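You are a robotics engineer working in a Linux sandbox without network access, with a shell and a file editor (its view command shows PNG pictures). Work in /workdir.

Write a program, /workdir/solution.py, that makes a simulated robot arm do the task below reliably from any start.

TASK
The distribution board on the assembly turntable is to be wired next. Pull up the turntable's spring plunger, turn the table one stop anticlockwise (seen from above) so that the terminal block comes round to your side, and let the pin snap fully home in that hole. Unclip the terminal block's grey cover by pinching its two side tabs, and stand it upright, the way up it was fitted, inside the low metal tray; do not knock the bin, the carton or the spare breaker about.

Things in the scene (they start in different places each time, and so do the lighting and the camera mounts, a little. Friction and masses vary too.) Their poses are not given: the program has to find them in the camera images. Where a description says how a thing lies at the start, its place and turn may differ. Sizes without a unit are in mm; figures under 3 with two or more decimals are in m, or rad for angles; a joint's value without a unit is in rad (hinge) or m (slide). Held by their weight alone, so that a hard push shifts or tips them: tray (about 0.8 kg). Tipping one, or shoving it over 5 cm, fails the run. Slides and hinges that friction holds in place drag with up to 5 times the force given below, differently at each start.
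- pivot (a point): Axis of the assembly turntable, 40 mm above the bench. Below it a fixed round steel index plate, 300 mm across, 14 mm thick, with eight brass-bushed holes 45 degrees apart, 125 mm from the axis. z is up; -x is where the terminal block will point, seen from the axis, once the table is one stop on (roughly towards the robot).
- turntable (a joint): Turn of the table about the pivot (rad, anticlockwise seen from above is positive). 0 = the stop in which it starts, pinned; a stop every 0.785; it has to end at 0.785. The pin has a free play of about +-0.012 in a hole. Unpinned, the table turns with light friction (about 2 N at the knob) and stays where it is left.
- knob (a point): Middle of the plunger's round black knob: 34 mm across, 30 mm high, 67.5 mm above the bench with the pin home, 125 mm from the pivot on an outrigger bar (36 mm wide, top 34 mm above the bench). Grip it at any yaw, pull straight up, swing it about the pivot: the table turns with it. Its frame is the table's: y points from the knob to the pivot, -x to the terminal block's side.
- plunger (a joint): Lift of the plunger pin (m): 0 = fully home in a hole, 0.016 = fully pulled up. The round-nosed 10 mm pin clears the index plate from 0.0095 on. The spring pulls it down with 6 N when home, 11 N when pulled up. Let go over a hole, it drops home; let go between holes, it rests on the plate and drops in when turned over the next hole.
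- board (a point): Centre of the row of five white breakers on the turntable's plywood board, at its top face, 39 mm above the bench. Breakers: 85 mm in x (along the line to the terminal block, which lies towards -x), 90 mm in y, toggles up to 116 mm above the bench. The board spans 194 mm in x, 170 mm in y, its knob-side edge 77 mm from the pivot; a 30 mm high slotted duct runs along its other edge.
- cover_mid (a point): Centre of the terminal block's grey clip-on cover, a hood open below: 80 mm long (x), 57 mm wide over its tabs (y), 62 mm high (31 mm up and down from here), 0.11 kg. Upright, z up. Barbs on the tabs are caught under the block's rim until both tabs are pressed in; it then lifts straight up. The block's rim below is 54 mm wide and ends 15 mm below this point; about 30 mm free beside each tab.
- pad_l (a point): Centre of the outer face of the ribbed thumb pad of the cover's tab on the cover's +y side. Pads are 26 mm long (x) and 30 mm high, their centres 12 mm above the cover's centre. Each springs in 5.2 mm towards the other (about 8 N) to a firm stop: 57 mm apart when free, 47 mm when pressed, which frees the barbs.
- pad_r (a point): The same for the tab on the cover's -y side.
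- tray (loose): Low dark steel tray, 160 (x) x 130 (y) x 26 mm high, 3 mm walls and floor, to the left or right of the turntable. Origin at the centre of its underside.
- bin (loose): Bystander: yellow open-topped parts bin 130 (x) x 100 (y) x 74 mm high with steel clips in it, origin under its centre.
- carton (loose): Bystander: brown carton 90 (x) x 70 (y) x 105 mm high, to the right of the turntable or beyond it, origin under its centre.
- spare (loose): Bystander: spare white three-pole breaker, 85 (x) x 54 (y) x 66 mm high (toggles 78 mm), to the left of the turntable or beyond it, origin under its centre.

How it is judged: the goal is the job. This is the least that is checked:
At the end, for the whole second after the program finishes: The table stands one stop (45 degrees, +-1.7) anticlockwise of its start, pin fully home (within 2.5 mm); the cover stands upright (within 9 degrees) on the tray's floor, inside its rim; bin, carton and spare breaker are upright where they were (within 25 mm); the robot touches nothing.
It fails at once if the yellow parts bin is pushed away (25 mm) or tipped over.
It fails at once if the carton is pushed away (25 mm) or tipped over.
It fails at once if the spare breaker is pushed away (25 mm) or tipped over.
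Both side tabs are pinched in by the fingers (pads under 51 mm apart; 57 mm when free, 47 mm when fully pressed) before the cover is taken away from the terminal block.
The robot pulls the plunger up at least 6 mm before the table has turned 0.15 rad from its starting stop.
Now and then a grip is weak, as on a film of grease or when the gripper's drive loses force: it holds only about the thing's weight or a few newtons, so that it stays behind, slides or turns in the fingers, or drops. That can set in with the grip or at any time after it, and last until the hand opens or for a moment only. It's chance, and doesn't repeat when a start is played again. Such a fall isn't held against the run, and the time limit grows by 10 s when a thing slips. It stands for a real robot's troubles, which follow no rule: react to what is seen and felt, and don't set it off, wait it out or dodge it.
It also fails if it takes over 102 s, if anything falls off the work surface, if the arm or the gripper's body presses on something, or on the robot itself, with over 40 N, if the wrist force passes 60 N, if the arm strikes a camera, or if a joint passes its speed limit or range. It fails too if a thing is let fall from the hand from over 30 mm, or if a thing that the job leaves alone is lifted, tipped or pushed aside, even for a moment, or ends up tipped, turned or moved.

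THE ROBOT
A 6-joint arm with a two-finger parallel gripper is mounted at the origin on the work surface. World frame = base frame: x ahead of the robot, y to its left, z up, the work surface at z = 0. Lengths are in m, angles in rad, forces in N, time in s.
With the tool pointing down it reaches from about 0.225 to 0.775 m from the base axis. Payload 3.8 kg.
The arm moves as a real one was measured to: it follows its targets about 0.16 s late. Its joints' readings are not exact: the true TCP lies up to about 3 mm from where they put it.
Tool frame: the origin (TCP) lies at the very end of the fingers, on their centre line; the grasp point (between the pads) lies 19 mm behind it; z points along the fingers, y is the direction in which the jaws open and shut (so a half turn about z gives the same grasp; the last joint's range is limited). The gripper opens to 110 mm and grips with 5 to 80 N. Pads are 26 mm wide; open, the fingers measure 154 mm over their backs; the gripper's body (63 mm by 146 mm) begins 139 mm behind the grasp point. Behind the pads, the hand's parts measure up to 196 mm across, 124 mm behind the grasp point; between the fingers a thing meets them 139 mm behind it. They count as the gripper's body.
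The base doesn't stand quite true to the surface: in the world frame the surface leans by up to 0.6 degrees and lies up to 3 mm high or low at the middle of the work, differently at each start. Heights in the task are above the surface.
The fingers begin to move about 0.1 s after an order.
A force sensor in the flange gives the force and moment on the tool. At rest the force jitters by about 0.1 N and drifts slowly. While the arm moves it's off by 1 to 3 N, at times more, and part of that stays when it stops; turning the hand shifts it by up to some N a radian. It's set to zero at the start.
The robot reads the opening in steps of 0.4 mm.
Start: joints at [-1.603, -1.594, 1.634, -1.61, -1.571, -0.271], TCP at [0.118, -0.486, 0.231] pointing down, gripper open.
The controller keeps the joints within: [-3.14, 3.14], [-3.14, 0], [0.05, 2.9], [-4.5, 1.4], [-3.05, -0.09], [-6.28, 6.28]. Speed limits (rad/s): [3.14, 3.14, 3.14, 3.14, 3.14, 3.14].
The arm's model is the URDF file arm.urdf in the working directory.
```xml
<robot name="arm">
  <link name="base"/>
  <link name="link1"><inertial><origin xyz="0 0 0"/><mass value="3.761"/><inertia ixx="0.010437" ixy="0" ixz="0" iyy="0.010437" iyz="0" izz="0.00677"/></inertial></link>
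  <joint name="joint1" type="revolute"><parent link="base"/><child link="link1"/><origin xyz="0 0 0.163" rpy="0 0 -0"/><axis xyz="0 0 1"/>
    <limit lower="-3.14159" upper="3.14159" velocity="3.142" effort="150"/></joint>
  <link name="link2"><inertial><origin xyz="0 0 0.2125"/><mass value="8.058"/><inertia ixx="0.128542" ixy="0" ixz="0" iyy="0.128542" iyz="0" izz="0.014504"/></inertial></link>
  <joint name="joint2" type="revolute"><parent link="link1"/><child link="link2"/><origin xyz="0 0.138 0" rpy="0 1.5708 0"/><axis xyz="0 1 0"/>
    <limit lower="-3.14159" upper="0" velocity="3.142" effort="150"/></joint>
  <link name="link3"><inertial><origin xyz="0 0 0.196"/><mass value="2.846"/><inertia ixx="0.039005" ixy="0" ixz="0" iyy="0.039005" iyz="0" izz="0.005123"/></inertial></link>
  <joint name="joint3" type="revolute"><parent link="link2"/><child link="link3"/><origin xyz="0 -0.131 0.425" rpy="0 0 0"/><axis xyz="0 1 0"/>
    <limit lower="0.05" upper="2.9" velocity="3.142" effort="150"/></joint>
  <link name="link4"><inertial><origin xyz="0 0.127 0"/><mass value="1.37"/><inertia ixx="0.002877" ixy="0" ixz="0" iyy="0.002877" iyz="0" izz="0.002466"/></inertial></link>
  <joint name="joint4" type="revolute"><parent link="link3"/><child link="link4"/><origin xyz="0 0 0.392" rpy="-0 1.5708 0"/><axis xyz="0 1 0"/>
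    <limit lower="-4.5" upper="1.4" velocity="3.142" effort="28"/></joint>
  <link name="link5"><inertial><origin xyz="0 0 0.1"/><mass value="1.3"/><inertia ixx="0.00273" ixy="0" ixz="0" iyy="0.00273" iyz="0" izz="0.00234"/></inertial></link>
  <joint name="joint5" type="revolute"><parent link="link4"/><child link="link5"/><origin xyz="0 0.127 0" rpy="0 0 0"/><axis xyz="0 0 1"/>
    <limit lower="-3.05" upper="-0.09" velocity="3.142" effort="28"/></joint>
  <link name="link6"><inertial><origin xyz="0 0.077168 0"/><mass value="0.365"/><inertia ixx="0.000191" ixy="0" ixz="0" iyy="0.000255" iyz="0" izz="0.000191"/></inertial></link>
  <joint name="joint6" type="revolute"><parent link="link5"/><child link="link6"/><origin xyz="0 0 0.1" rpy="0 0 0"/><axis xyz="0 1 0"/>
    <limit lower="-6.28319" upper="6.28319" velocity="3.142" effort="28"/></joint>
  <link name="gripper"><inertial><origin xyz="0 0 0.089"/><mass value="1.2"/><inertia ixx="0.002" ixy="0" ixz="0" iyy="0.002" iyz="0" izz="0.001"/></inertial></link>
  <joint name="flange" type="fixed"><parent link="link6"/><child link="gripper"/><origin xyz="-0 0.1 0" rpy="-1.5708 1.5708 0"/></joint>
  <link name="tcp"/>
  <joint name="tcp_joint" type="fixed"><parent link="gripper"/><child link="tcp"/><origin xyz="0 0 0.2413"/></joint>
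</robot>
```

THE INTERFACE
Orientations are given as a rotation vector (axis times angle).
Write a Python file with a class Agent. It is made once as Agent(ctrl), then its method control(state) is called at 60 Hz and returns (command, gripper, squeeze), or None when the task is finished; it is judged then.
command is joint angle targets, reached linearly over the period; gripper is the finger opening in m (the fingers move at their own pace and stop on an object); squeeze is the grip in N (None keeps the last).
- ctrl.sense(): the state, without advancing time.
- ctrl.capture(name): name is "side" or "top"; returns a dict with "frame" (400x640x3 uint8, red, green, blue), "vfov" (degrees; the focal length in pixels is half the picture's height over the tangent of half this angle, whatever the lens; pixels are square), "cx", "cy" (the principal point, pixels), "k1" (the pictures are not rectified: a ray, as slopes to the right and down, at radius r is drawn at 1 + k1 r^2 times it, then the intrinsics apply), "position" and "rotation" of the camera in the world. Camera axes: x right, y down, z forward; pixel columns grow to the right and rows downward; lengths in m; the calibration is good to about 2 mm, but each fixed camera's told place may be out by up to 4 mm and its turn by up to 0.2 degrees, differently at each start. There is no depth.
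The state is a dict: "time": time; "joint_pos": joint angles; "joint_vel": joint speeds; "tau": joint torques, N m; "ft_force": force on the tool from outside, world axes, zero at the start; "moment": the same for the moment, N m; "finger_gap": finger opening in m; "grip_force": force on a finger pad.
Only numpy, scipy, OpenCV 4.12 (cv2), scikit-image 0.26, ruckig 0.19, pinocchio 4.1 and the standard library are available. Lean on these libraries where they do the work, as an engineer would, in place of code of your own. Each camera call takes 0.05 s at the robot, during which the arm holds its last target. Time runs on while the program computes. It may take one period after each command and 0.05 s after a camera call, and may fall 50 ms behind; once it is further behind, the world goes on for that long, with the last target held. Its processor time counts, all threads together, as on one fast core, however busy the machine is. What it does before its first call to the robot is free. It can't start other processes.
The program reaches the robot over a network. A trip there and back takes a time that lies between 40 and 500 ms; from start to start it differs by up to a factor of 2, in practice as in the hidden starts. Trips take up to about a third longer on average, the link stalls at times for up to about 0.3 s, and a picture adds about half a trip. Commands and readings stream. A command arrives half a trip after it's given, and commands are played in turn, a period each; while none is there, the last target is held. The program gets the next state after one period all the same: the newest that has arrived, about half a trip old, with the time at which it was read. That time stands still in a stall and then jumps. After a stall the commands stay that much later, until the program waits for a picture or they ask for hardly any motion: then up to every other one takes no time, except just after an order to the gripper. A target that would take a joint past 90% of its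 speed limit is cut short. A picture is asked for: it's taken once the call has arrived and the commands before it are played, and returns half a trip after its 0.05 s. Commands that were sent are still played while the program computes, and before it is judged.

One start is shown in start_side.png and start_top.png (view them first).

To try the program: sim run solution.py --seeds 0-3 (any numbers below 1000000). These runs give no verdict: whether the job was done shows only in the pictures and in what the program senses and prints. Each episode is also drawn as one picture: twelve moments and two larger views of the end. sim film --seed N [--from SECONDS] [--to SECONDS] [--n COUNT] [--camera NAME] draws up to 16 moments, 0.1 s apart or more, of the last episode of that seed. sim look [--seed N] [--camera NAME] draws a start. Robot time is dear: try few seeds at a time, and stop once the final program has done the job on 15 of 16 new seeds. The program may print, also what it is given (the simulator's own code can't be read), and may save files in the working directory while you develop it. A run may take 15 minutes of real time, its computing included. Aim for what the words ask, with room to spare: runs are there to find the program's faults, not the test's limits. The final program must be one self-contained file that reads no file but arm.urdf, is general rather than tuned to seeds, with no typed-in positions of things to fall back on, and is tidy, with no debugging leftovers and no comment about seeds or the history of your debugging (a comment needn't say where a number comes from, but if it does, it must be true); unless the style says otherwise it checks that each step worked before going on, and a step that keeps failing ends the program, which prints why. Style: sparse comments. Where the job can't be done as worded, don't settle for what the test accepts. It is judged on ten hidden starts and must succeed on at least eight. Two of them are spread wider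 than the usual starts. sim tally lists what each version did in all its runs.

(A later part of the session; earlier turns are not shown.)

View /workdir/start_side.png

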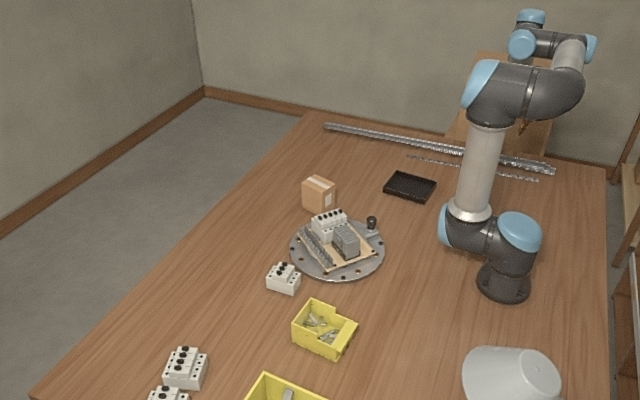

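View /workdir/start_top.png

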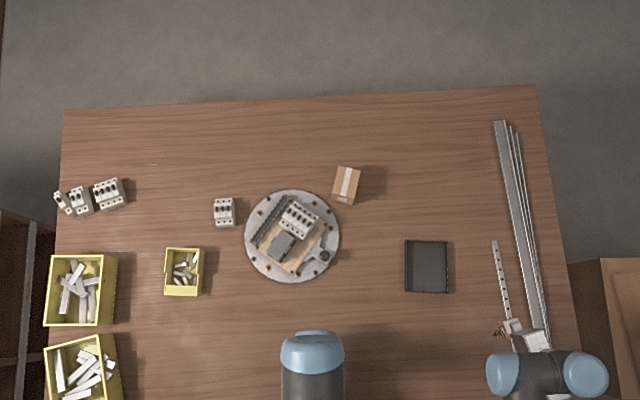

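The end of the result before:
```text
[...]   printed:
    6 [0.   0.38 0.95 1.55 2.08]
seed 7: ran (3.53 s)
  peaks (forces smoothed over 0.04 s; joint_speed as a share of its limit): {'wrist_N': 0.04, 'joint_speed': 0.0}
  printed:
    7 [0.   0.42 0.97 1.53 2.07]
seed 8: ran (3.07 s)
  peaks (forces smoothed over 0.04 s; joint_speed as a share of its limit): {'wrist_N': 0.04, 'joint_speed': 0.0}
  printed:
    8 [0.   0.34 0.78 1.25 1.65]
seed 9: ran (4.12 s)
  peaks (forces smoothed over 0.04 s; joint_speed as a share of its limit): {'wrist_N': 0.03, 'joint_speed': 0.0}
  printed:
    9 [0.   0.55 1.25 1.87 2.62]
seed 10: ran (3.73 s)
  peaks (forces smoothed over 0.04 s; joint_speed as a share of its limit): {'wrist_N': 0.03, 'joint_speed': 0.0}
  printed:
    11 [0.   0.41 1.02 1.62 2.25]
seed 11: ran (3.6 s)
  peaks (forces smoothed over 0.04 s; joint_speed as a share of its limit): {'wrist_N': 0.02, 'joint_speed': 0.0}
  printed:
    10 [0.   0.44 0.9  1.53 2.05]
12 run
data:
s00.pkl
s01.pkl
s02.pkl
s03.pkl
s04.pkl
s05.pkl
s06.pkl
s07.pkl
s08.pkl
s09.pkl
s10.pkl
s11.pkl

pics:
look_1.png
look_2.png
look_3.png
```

```bash
cd /workdir; cd data; mv s00.pkl t; mv s02.pkl s00.pkl; mv t s02.pkl; mv s04.pkl t; mv s05.pkl s04.pkl; mv t s05.pkl; mv s10.pkl t; mv s11.pkl s10.pkl; mv t s11.pkl; cd ..; python -c "
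import cv2,pickle,numpy as np
D=[pickle.load(open('data/s%02d.pkl'%i,'rb')) for i in range(12)]
for n in ('top','side'):
  cv2.imwrite('/tmp/%s.png'%n,np.vstack([np.hstack([D[3*r+c][n][0]['frame'][...,::-1] for c in range(3)]) for r in range(4)]))
  for d in D: c=d[n][0]; print(n,c['position'].round(3),c['rotation'].round(3),round(c['vfov'],1),round(c['k1'],3),np.std(c['frame'].astype(float)-d[n][1]['frame']).round(2))
"
```

View /tmp/top.png

View /tmp/side.png

```text
top [ 0.251 -0.026  1.566] [-2.081  2.123 -0.227] 44.1 0.036 3.31
top [ 0.249 -0.006  1.589] [-2.067  2.141 -0.227] 44.1 0.036 3.32
top [ 0.242 -0.     1.588] [-2.027  2.178 -0.243] 44.1 0.036 3.53
top [ 0.243 -0.011  1.585] [-2.185  2.029 -0.22 ] 44.1 0.036 3.39
top [ 0.245 -0.017  1.595] [-2.175  2.03  -0.232] 44.1 0.036 3.42
top [ 0.245 -0.008  1.577] [-2.018  2.189 -0.227] 44.1 0.036 3.5
top [ 0.284 -0.024  1.583] [-2.138  2.094 -0.215] 44.1 0.036 3.41
top [ 0.225 -0.028  1.569] [-2.179  2.001 -0.236] 44.1 0.036 3.42
top [0.272 0.004 1.581] [-2.048  2.187 -0.232] 44.1 0.036 3.59
top [ 0.254 -0.003  1.591] [-2.064  2.148 -0.236] 44.1 0.036 3.42
top [ 0.282 -0.021  1.6  ] [-2.153  2.1   -0.201] 44.1 0.036 3.41
top [ 0.236 -0.01   1.592] [-2.146  2.057 -0.233] 44.1 0.036 3.4
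side [0.091 1.195 1.059] [-0.534  2.616 -1.314] 42.4 0.054 3.2
side [0.099 1.216 1.067] [-0.483  2.622 -1.305] 42.4 0.054 4.74
side [0.084 1.211 1.093] [-0.524  2.615 -1.298] 42.4 0.054 3.09
side [0.06  1.22  1.046] [-0.509  2.592 -1.342] 42.4 0.054 3.28
side [0.112 1.191 1.082] [-0.493  2.644 -1.308] 42.4 0.054 3.27
side [0.074 1.203 1.078] [-0.475  2.606 -1.303] 42.4 0.054 3.31
side [0.099 1.198 1.07 ] [-0.532  2.622 -1.336] 42.4 0.054 4.28
side [0.067 1.187 1.078] [-0.478  2.62  -1.269] 42.4 0.054 3.13
side [0.109 1.205 1.088] [-0.503  2.629 -1.309] 42.4 0.054 3.21
side [0.111 1.221 1.071] [-0.552  2.626 -1.318] 42.4 0.054 3.19
side [0.115 1.214 1.097] [-0.543  2.637 -1.313] 42.4 0.054 3.21
side [0.092 1.203 1.082] [-0.492  2.638 -1.286] 42.4 0.054 3.25
```

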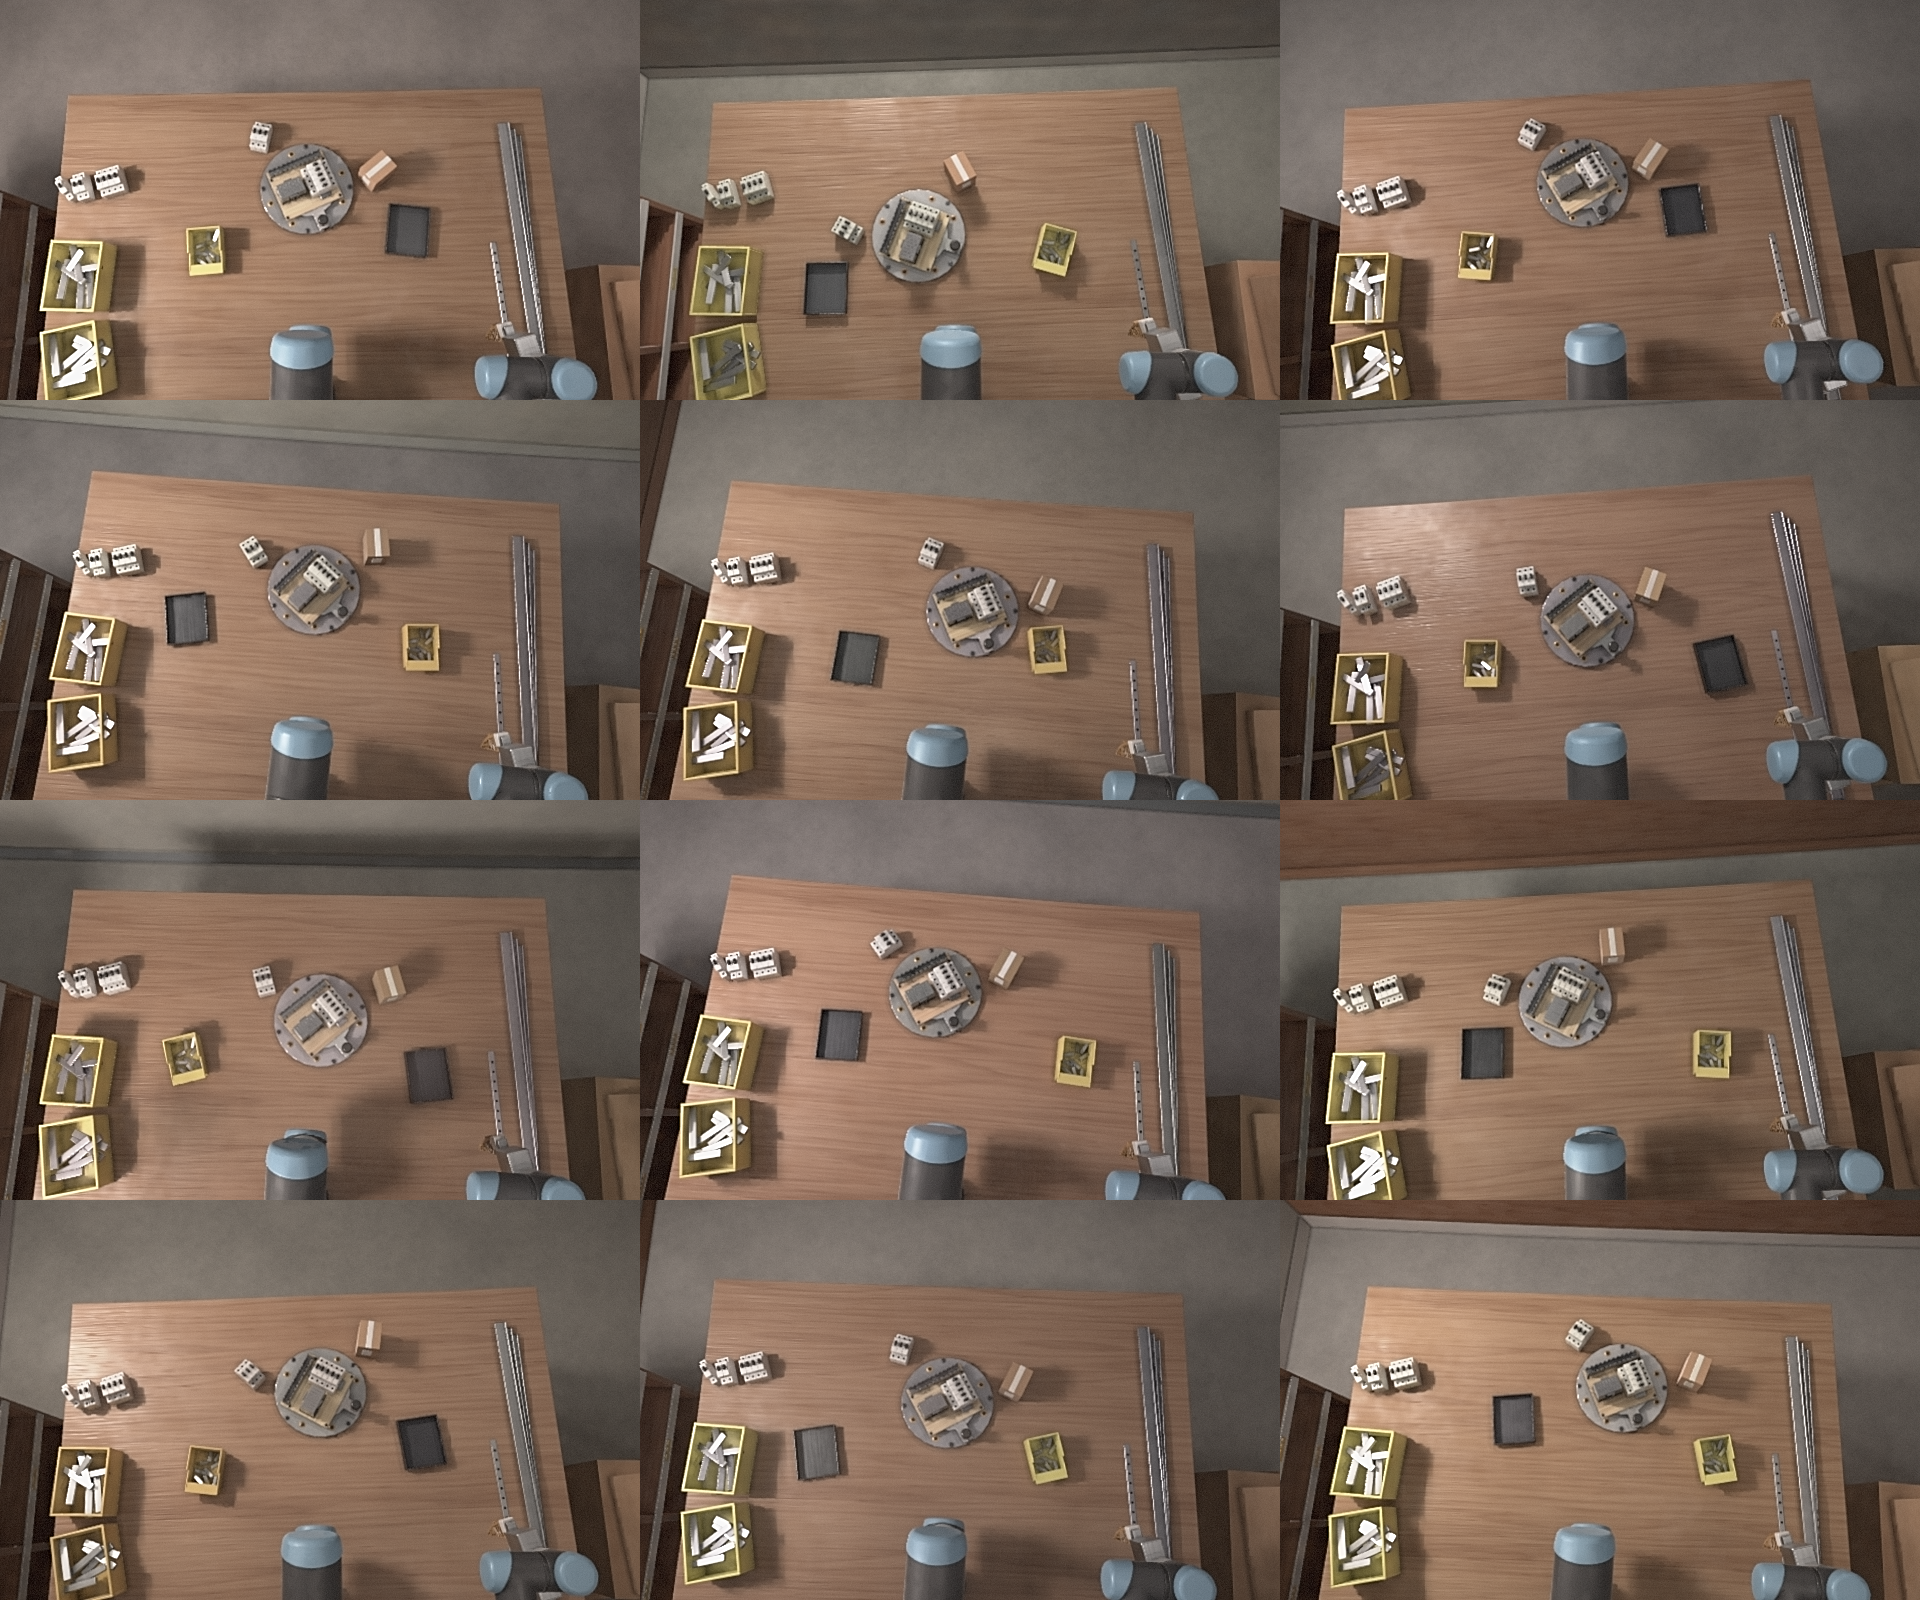

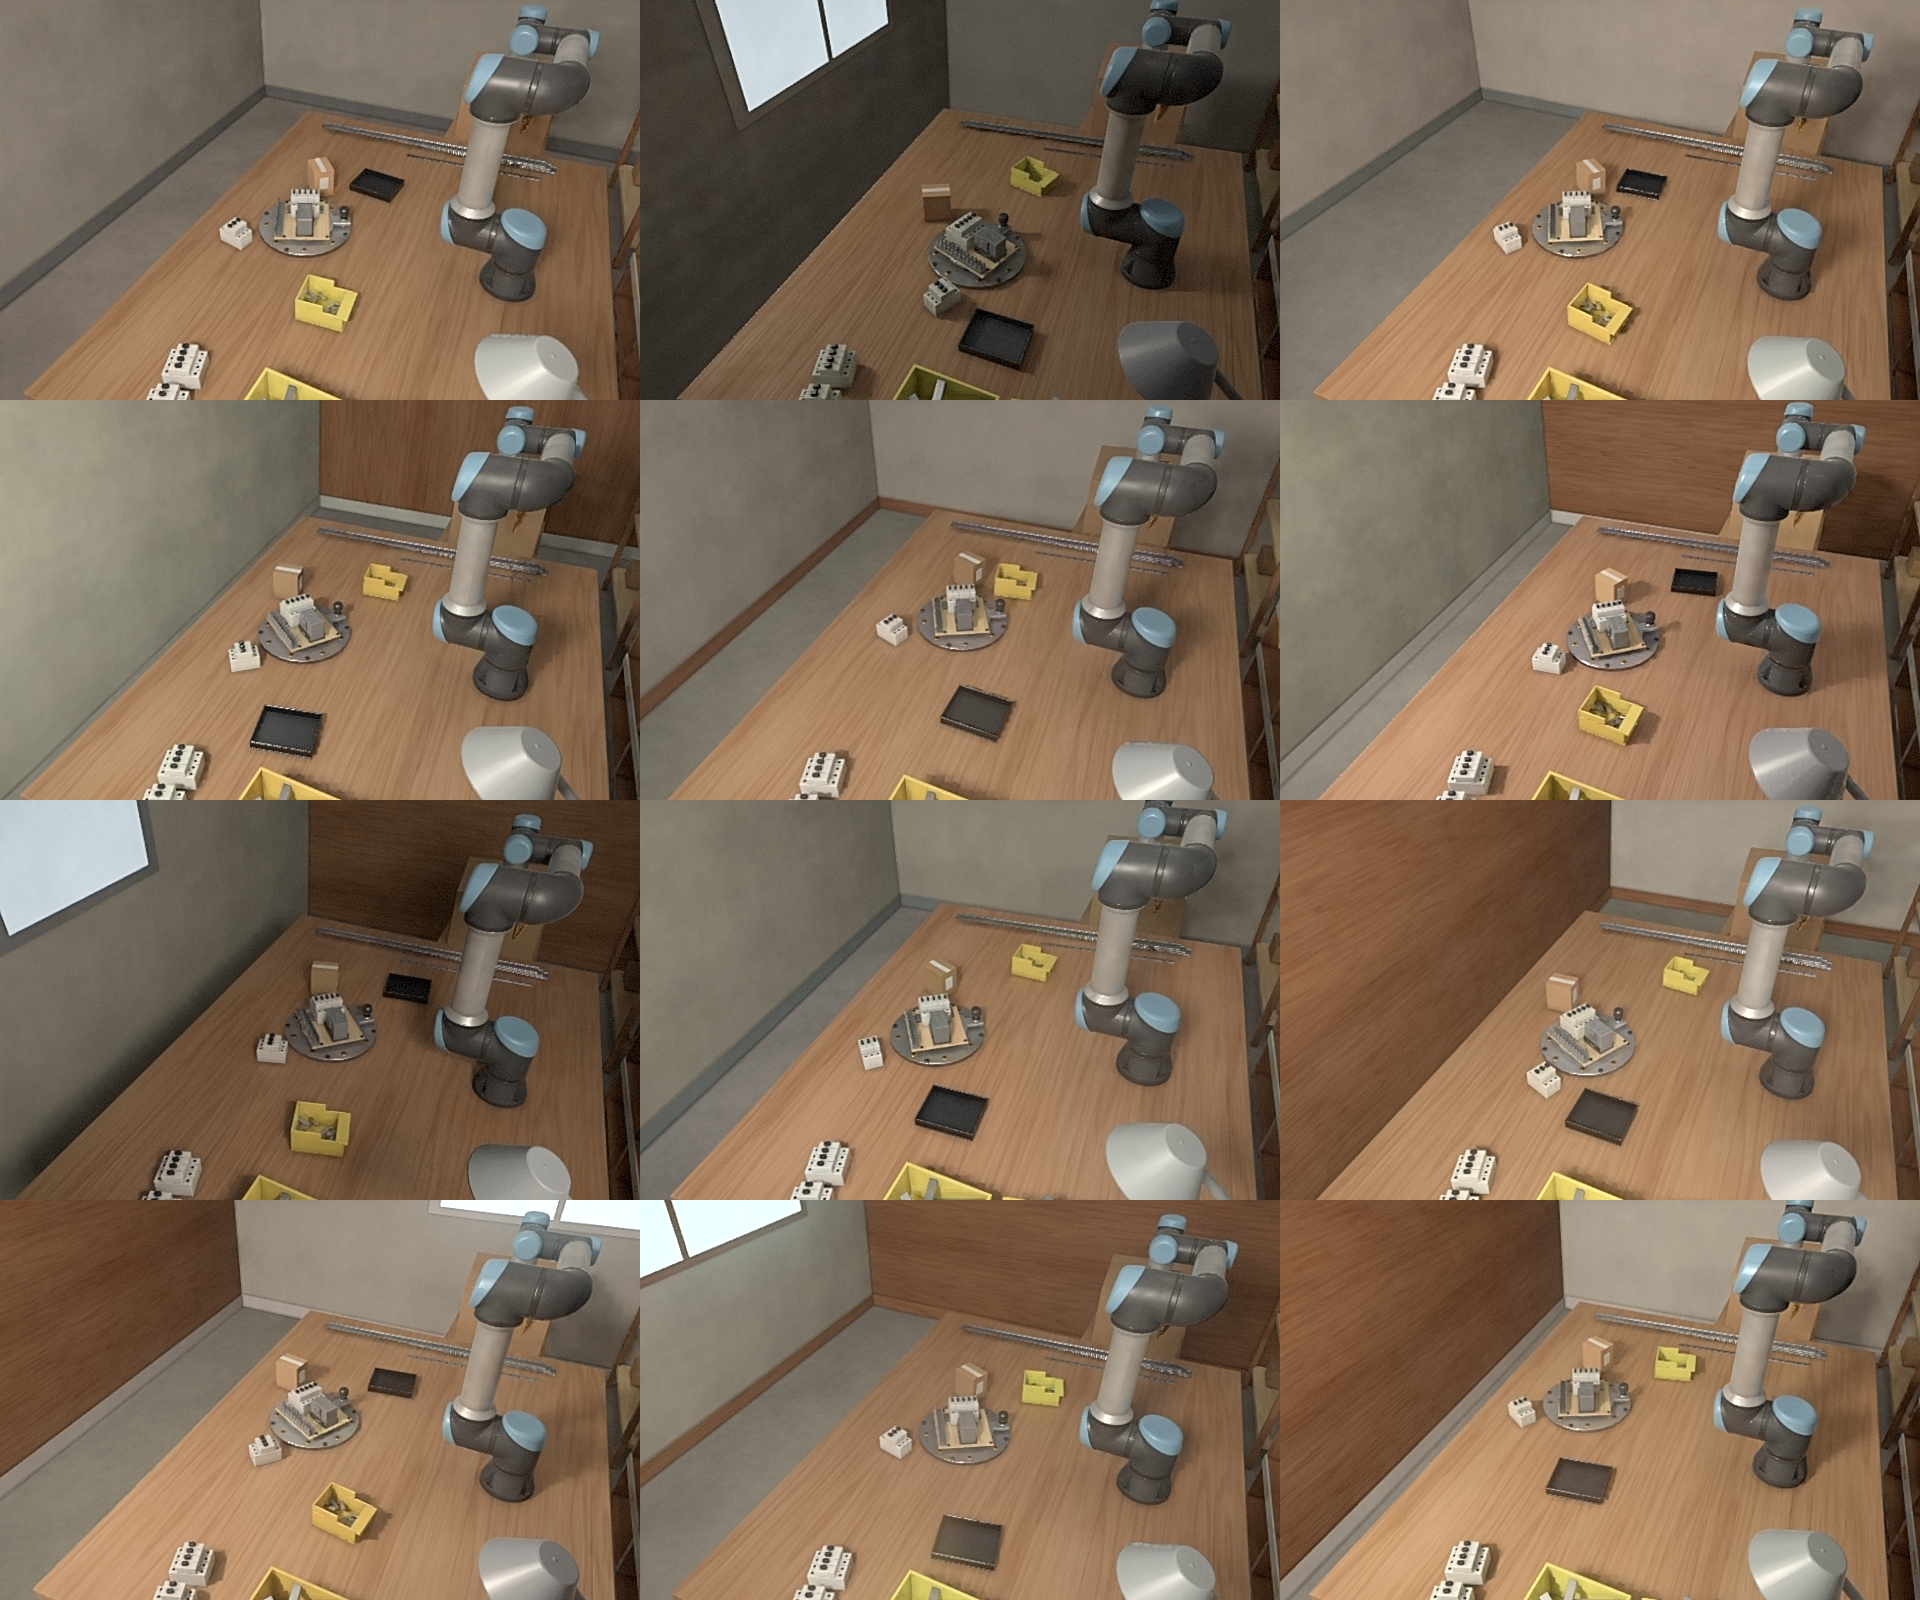

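```bash
cd /workdir; cat > v0.py <<'E'
import cv2,pickle,numpy as np
from scipy.spatial.transform import Rotation as Rot
from scipy.optimize import least_squares,minimize
from scipy import ndimage as ni
class View:
    def __init__(s,shots):
        c=shots[0]; s.img=np.mean([x['frame'] for x in shots],0).astype(np.float32)
        s.R=Rot.from_rotvec(c['rotation']).as_matrix(); s.p=np.array(c['position'])
        s.f=200/np.tan(np.radians(c['vfov'])/2); s.c=np.array([c['cx'],c['cy']]); s.k=c['k1']
    def project(s,P):
        q=(P-s.p)@s.R; u=q[...,:2]/q[...,2:]
        return s.c+s.f*u*(1+s.k*(u*u).sum(-1,keepdims=True))
    def sample(s,P,interp=cv2.INTER_LINEAR):
        u=s.project(P).astype(np.float32)
        return cv2.remap(s.img,u[...,0],u[...,1],interp,borderMode=cv2.BORDER_REPLICATE)
    def ortho(s,c,yaw,z,half,res,interp=cv2.INTER_LINEAR):
        a=np.arange(-half,half+res/2,res); X,Y=np.meshgrid(a,-a)
        co,si=np.cos(yaw),np.sin(yaw)
        return s.sample(np.stack([c[0]+co*X-si*Y,c[1]+si*X+co*Y,0*X+z],-1),interp)
def load(i):
    d=pickle.load(open('/workdir/data/s%02d.pkl'%i,'rb')); return View(d['top']),View(d['side'])
def red(I): return (I[...,0]-I[...,2])/(I.sum(-1)+15)
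def plate(v):
    res=.004;I=v.ortho((.5,0),0,.014,.5,res); r=red(I)
    a=np.arange(-44,45)*res; d=np.hypot(*np.meshgrid(a,a))
    k1=((d>.132)&(d<.148))*1.;k2=((d>.154)&(d<.172))*1.
    S=cv2.filter2D(r,-1,k2/k2.sum()-k1/k1.sum())
    i,j=np.unravel_index(S.argmax(),S.shape); c=np.array([j*res,.5-i*res])
    return c,S.max()
if __name__=='__main__':
  out=[];P=[]
  for i in range(12):
    t,s=load(i); c,sc=plate(t)
    an=np.radians(np.arange(-120,60,1.))
    def ring(r,z,an): return t.sample(np.stack([c[0]+r*np.sin(an),c[1]-r*np.cos(an),0*an+z],-1)[None])[0].mean(-1)
    g=ni.uniform_filter1d(sum(ring(r,.082,an) for r in(.115,.125,.135)),11); yaw=an[g.argmin()]
    print(i,c,sc,np.degrees(yaw)); P.append([*c,yaw])
    out.append(t.ortho(c,yaw,.039,.17,.0007,cv2.INTER_CUBIC))
  np.save('/tmp/P.npy',P)
  cv2.imwrite('/tmp/o.png',np.vstack([np.hstack(out[4*r:4*r+4]) for r in range(3)])[...,::-1])
E
python v0.py
```

View /tmp/o.png

```text
0 [0.636 0.   ] 0.11101437 -66.0
1 [0.484 0.108] 0.10810047 -23.0
2 [0.664 0.012] 0.10720012 -62.0
3 [0.612 0.008] 0.09942823 -39.0
4 [ 0.568 -0.064] 0.09932857 -62.0
5 [0.528 0.008] 0.099815585 -55.0
6 [ 0.536 -0.048] 0.09407212 -48.00000000000001
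7 [0.62  0.064] 0.10315799 -57.00000000000001
8 [0.6   0.064] 0.11653252 -29.999999999999996
9 [ 0.632 -0.036] 0.10128827 -29.999999999999996
10 [ 0.568 -0.004] 0.099196464 -59.99999999999999
11 [ 0.64  -0.088] 0.11278566 -65.0
[ WARN:0@0.497] global loadsave.cpp:1063 imwrite_ Unsupported depth image for selected encoder is fallbacked to CV_8U.
```

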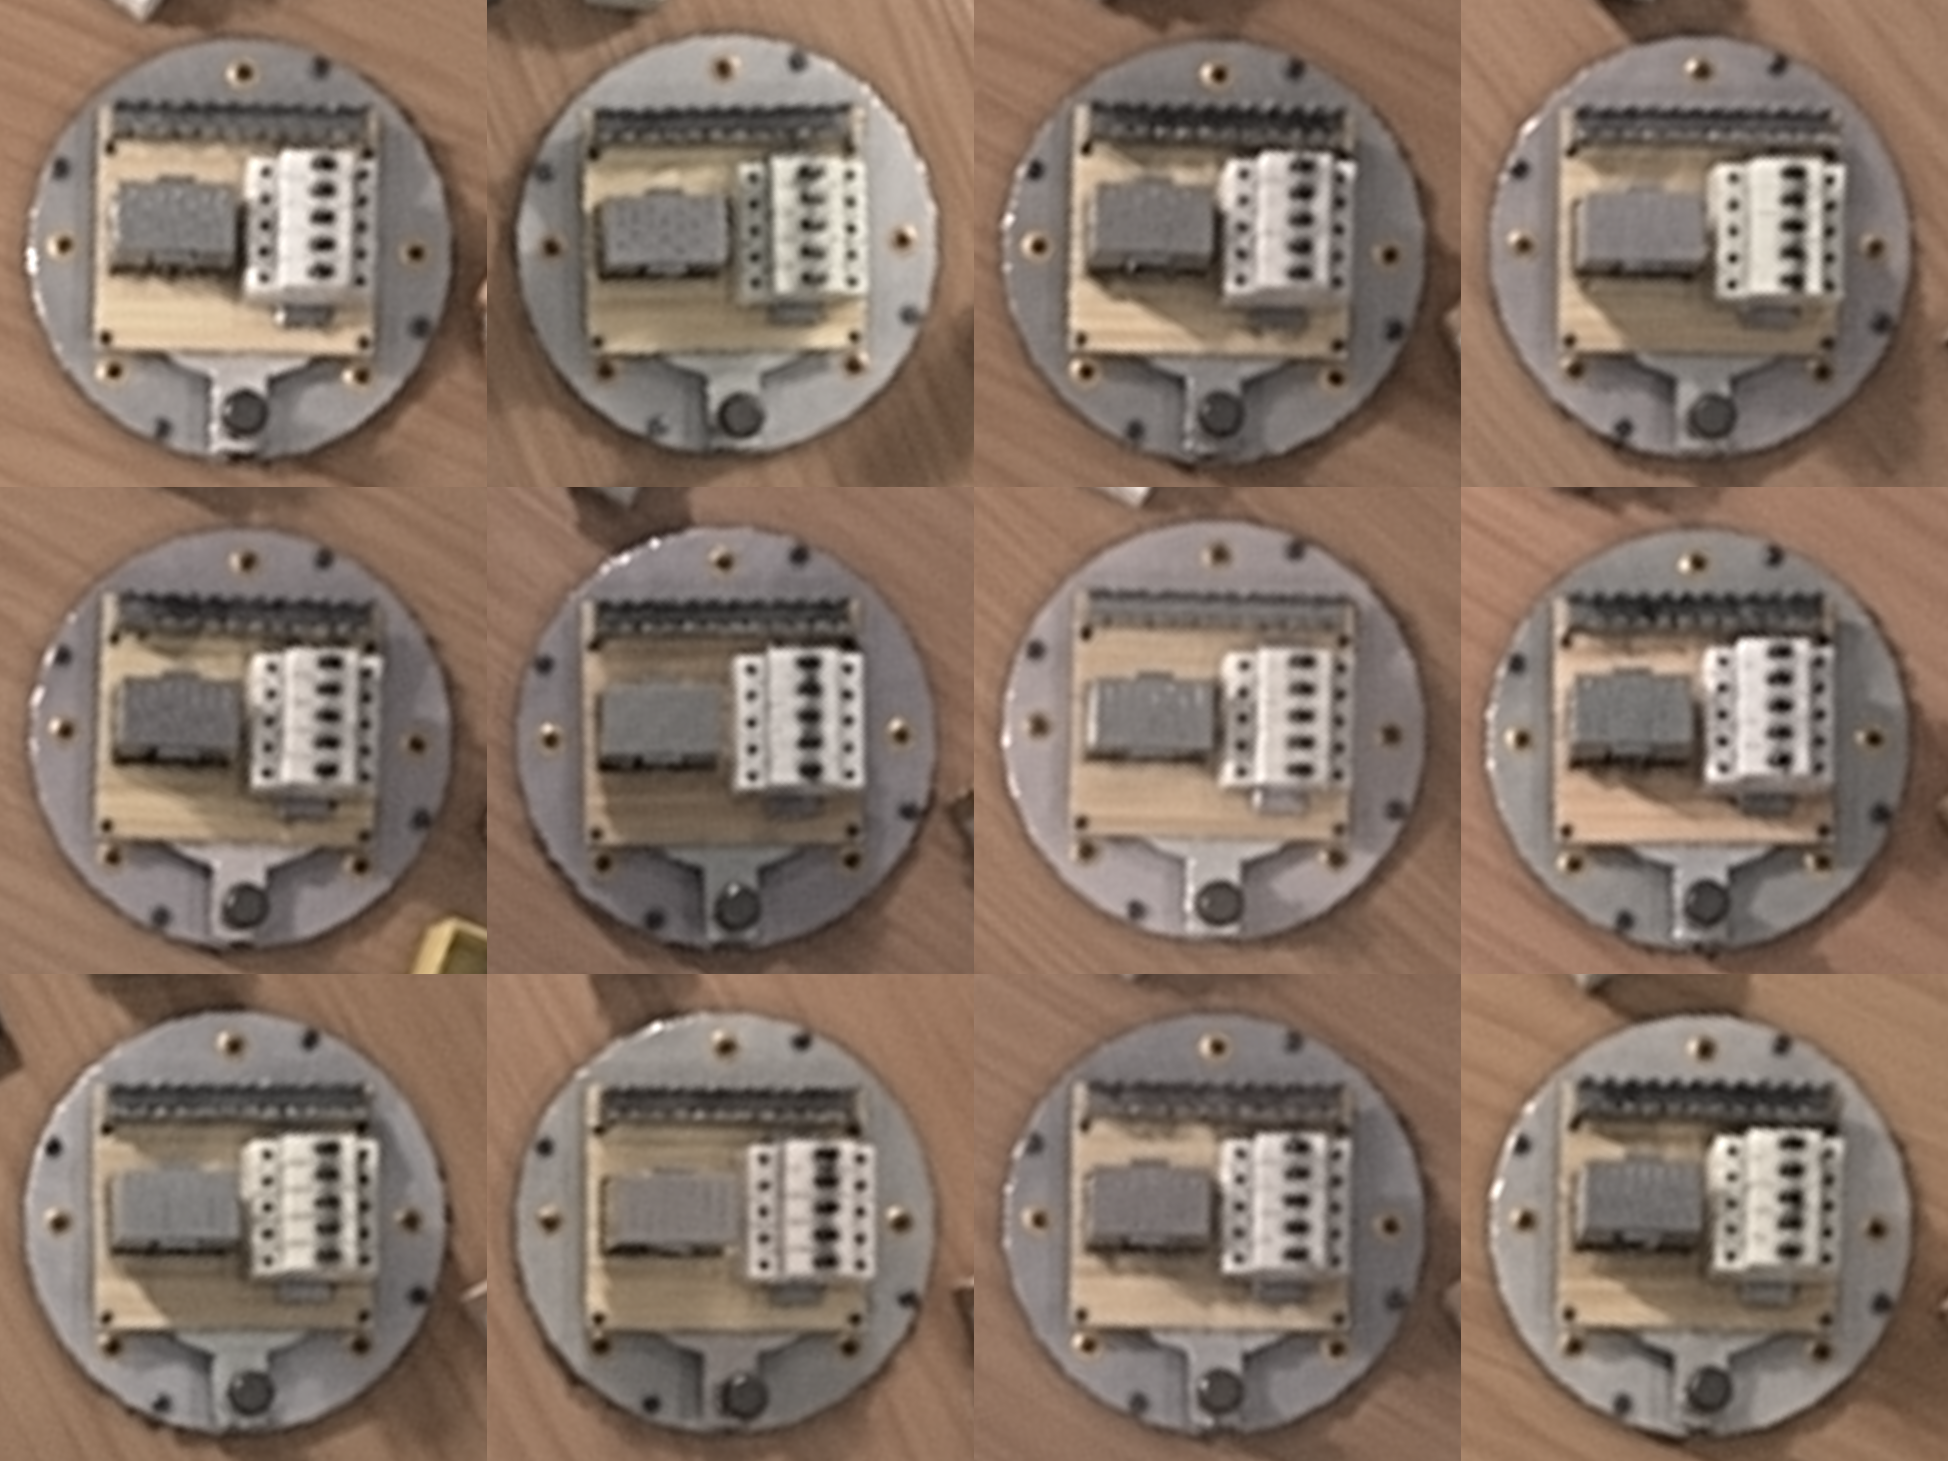

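```bash
cd /workdir; cat > v1.py <<'E'
from v0 import *
P=np.load('/tmp/P.npy')
L=[];names=[]
for a in(0,90,180,225,315): L.append([125*np.cos(np.radians(a)),125*np.sin(np.radians(a)),14]);names.append('hole')
for a in(67.5,157.5,247.5,337.5): L.append([137*np.cos(np.radians(a)),137*np.sin(np.radians(a)),16]);names.append('pscrew')
for x in(-90,90): L.append([x,-69,40]);names.append('bscrew')
for x,z,n in((14,90,'t1'),(81,90,'t2'),(52,113,'tog')):
    for y in(-36,-18,0,18,36): L.append([x,y+5,z]);names.append(n)
L=np.array(L)/1e3
def W(p,L):
    c,s=np.cos(p[2]),np.sin(p[2]); return np.c_[p[0]+c*L[:,0]-s*L[:,1],p[1]+s*L[:,0]+c*L[:,1],L[:,2]]
def resp(v,s=1.):
    g=np.log(v.img.mean(-1)+10); return ni.gaussian_filter(g,2.2*s)-ni.gaussian_filter(g,s*.9)
def at(R,u): return ni.map_coordinates(R,[u[...,1],u[...,0]],order=3,prefilter=False)
obs=[];views=[];poses=[]
out=[]
for i in range(12):
  for k,v in enumerate(load(i)):
    R=resp(v); sel=slice(0,11)
    p=P[i].copy()
    if k: p=poses[-1].copy()
    best=max(((at(R,v.project(W(p+[a,b,c],L[sel]))).sum(),a,b,c) for a in np.arange(-.012,.0121,.002) for b in np.arange(-.012,.0121,.002) for c in (np.arange(-.06,.061,.015) if k==0 else [0])))
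    p=p+best[1:]
    p=p+minimize(lambda d:-at(R,v.project(W(p+d*[.001,.001,.01],L[sel]))).sum(),np.zeros(3),method='Powell').x*[.001,.001,.01]
    poses.append(p);views.append((v,R))
    u=v.project(W(p,L)); c=v.project(np.array([p[0],p[1],.04])).astype(int)-55
    im=cv2.resize(v.img[c[1]:c[1]+110,c[0]:c[0]+110],None,fx=6,fy=6,interpolation=cv2.INTER_CUBIC).clip(0,255).astype(np.uint8)
    for x in u: cv2.circle(im,tuple(((x-c+.5)*6).astype(int)),2,(255,0,0),-1)
    out.append(im)
  print(i,poses[-2].round(4),((poses[-1]-poses[-2])*1e3).round(1))
pickle.dump((poses,L,names),open('/tmp/ba.pkl','wb'))
cv2.imwrite('/tmp/o.png',np.vstack([np.hstack(out[0:6:2]),np.hstack(out[1:6:2])])[...,::-1])
E
python v1.py
```

View /tmp/o.png

```text
0 [ 6.3760e-01  6.0000e-04 -1.1747e+00] [-8.   0.9  1.4]
1 [ 0.4844  0.1103 -0.383 ] [ 1.5 -6.6 10.7]
2 [ 0.6649  0.0115 -1.1101] [ 0.5  4.8 -2.3]
3 [ 0.6134  0.0079 -0.6933] [-2.  -0.3 -9.5]
4 [ 0.5675 -0.066  -1.1205] [3.3 5.1 9.2]
5 [ 0.5258  0.0077 -0.9499] [0.7 1.7 2.1]
6 [ 0.5386 -0.0471 -0.8657] [  0.3  -4.1 -21.4]
7 [ 0.6186  0.0656 -0.994 ] [4.2 0.3 3.1]
8 [ 0.5983  0.0648 -0.5184] [-4.7 -5.  -6.1]
9 [ 0.6324 -0.0385 -0.528 ] [-7.1 14.6  5.7]
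10 [ 0.568  -0.0042 -1.0649] [-2.1  6.8 10. ]
11 [ 0.6401 -0.0895 -1.1603] [ 8.3  2.7 -3.4]
```

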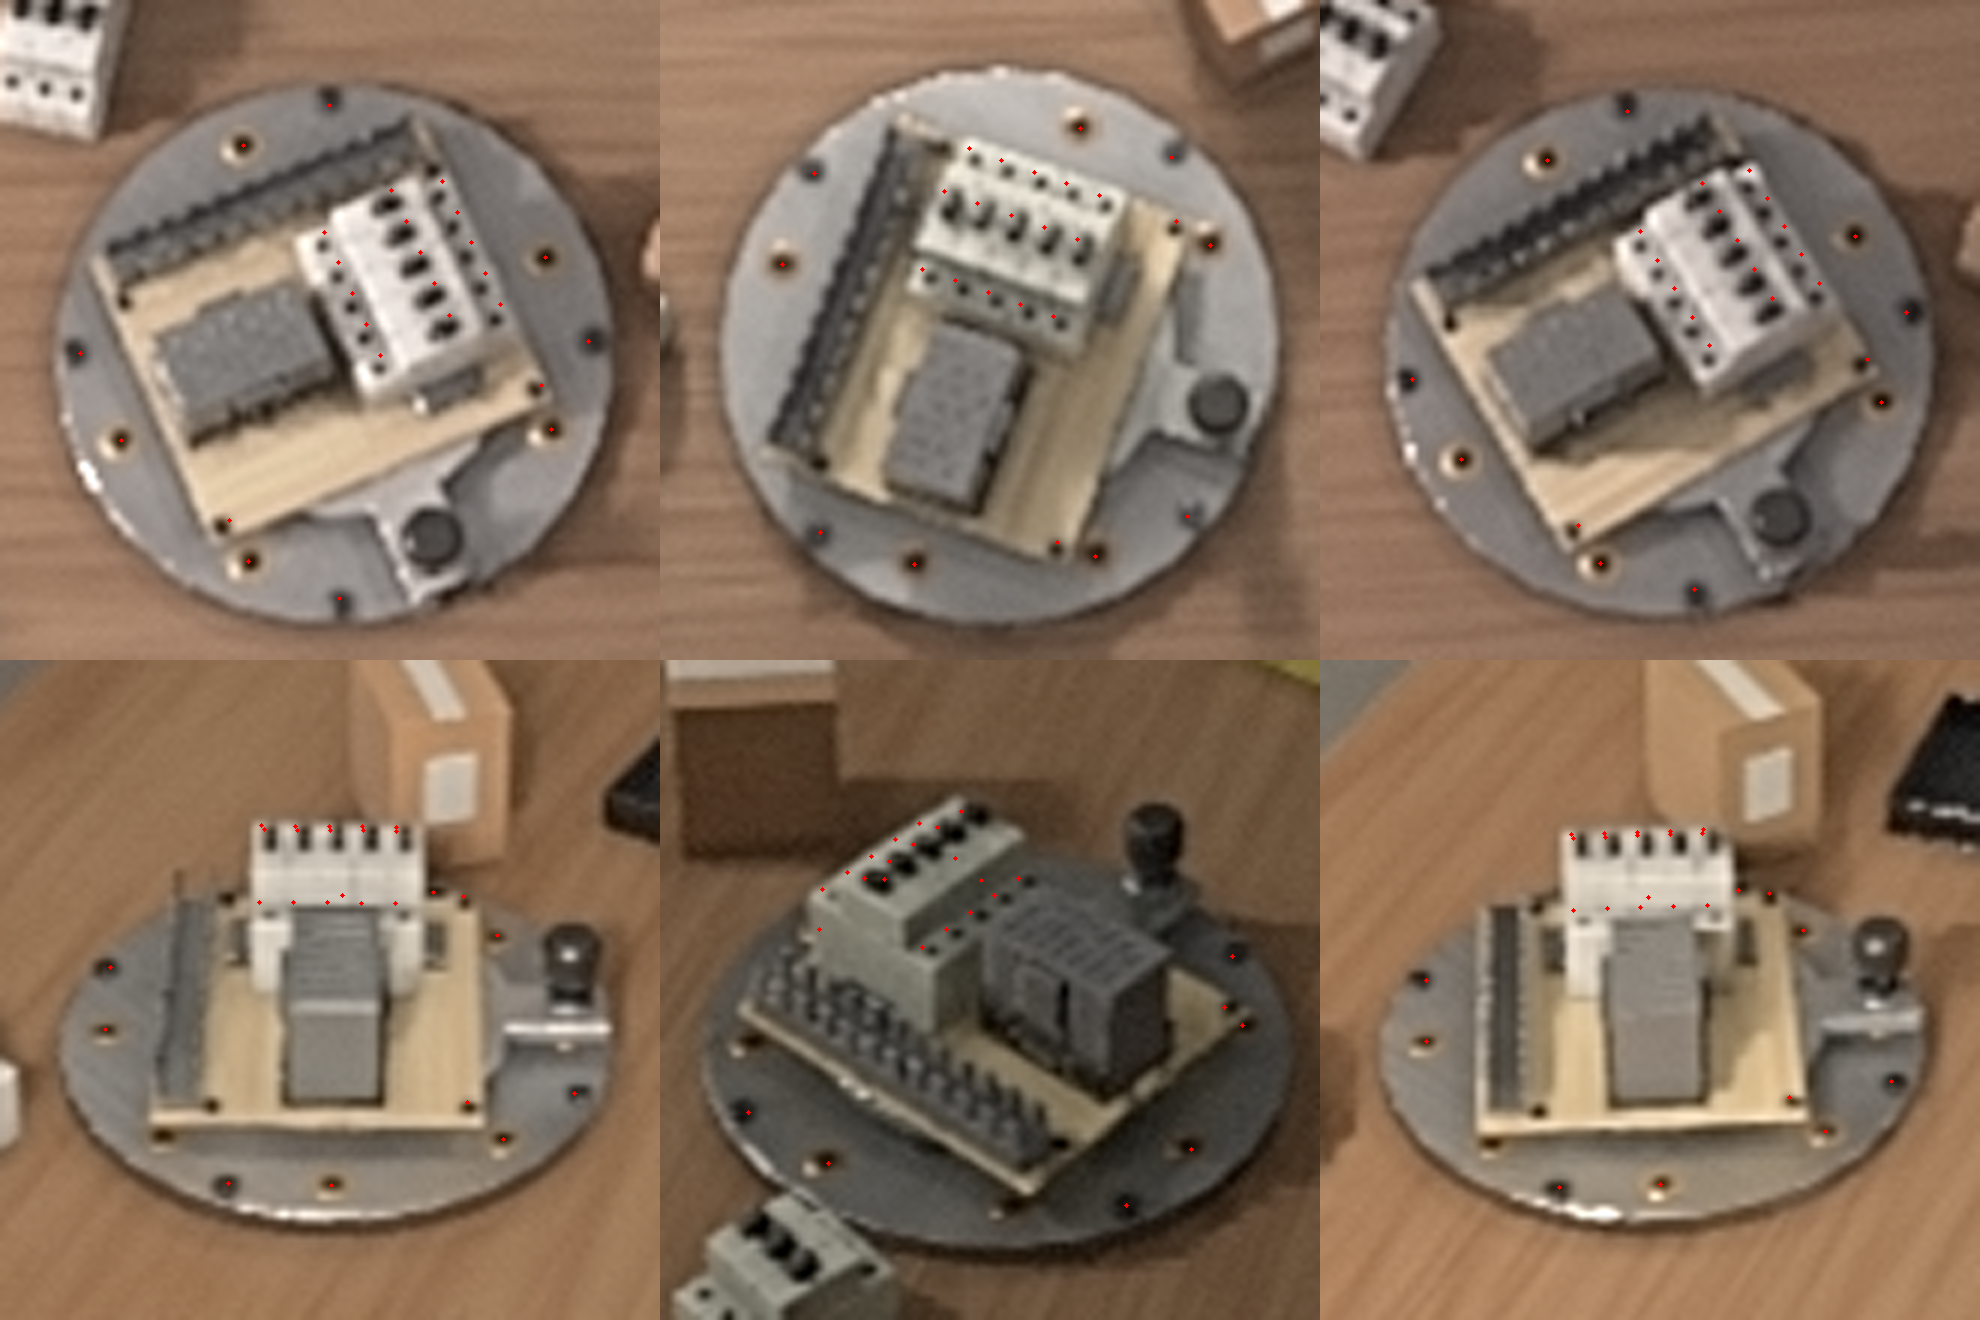

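```bash
cd /workdir; cat > v2.py <<'E'
from v0 import *
poses,L,names=pickle.load(open('/tmp/ba.pkl','rb')); poses=np.array(poses)
L[11:,1]-=.005; L[11:,2]-=.004; L[11:,0]-=.001;L[9:11,1]=-.071
L=np.vstack([L,[[-.09,.056,.04],[.09,.056,.04]]]); names+=['bs2']*2
def W(p,L):
    c,s=np.cos(p[2]),np.sin(p[2]); return np.c_[p[0]+c*L[:,0]-s*L[:,1],p[1]+s*L[:,0]+c*L[:,1],L[:,2]]
def resp(v,s=1.):
    g=np.log(v.img.mean(-1)+10); return ni.gaussian_filter(g,2.2*s)-ni.gaussian_filter(g,s*.9)
def at(R,u): return ni.map_coordinates(R,[u[...,1],u[...,0]],order=3)
V=[v for i in range(12) for v in load(i)];RR=[resp(v) for v in V]
g=np.stack(np.meshgrid(*[np.linspace(-1.5,1.5,31)]*2),-1).reshape(-1,2)
for it in range(3):
  obs=[]
  for k,(v,R) in enumerate(zip(V,RR)):
    u=v.project(W(poses[k],L)); r=at(R,u[:,None]+g); j=r.argmax(1)
    ok=(r.max(1)>.08)&(abs(g[j]).max(1)<1.4); obs.append((ok,u+g[j]))
  def f(x):
    p=x[:72].reshape(-1,3);l=L.copy();l[5:]=x[72:].reshape(-1,3)
    return np.concatenate([(V[k].project(W(p[k],l))-obs[k][1])[obs[k][0]].ravel() for k in range(24)])
  r=least_squares(f,np.r_[poses.ravel(),L[5:].ravel()],loss='soft_l1',f_scale=.2,x_scale=.001)
  poses=r.x[:72].reshape(-1,3);L[5:]=r.x[72:].reshape(-1,3);print(np.median(abs(r.fun)))
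for n,l,c in zip(names,L,np.sum([o[0] for o in obs],0)): print(n,(l*1e3).round(1),c,round(np.hypot(*l[:2])*1e3,1),np.degrees(np.arctan2(l[1],l[0])).round(1))
print(((poses[1::2]-poses[::2])*1e3).round(1))
np.save('/tmp/poses.npy',poses)
# mean orthophotos at several heights, and vertical planes
o=[]
for z in(.039,.083,.095,.105,.115):
  o.append(np.vstack([np.mean([V[k].ortho(poses[k],poses[k][2],z,.15,.00075,cv2.INTER_CUBIC) for k in range(s,24,2)],0) for s in(0,1)]))
cv2.imwrite('/tmp/o.png',np.hstack(o)[...,::-1]*1.3)
E
python v2.py
```

View /tmp/o.png

```text
0.10476528944769825
0.11539713235005422
0.10669601059775857
hole [125.   0.  14.] 12 125.0 0.0
hole [  0. 125.  14.] 24 125.0 90.0
hole [-125.    0.   14.] 24 125.0 180.0
hole [-88.4 -88.4  14. ] 24 125.0 -135.0
hole [ 88.4 -88.4  14. ] 21 125.0 -45.0
pscrew [ 54.2 129.3  15.1] 24 140.2 67.3
pscrew [-128.9   53.1   16.3] 24 139.4 157.6
pscrew [ -53.  -128.8   15.9] 24 139.3 -112.4
pscrew [128.6 -54.   17.1] 15 139.5 -22.8
bscrew [-94.8 -70.   40.8] 24 117.8 -143.6
bscrew [ 85.2 -69.8  39.7] 19 110.1 -39.3
t1 [ 10.8 -35.5  84.3] 15 37.1 -73.1
t1 [ 11.1 -18.   82.3] 21 21.2 -58.3
t1 [11.2  0.6 80.2] 17 11.3 2.8
t1 [10.8 17.8 83.6] 22 20.9 58.7
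t1 [11.  35.6 84.4] 21 37.3 72.8
t2 [ 74.7 -36.7  87.4] 20 83.2 -26.2
t2 [ 74.5 -18.8  87.3] 20 76.8 -14.2
t2 [74.7 -0.5 86.5] 20 74.7 -0.4
t2 [74.8 17.5 86.6] 20 76.8 13.2
t2 [74.3 34.4 87.2] 18 81.9 24.9
tog [ 48.  -36.  107.2] 23 60.0 -36.9
tog [ 48.  -17.8 106.8] 23 51.2 -20.4
tog [4.800e+01 1.000e-01 1.066e+02] 23 48.0 0.1
tog [ 48.   18.3 106.7] 23 51.4 20.8
tog [ 48.2  35.9 106.4] 23 60.1 36.7
bs2 [-94.   62.5  40.1] 24 112.9 146.4
bs2 [243.5  45.9 -85.5] 2 247.8 10.7
[[ -7.9   1.1   3.5]
 [  1.   -8.7  -1.5]
 [  0.7   4.6  -1.2]
 [ -1.3  -1.6 -17.2]
 [  2.9   4.1   2. ]
 [  0.7   1.3   0.3]
 [  2.6  -3.9 -11.9]
 [  3.5  -0.9  -7.9]
 [ -3.7  -5.4  -7. ]
 [ -8.4  14.5  -4.7]
 [ -3.2   6.9   1.1]
 [  8.7   1.7  -1.8]]
[ WARN:0@4.356] global loadsave.cpp:1063 imwrite_ Unsupported depth image for selected encoder is fallbacked to CV_8U.
```

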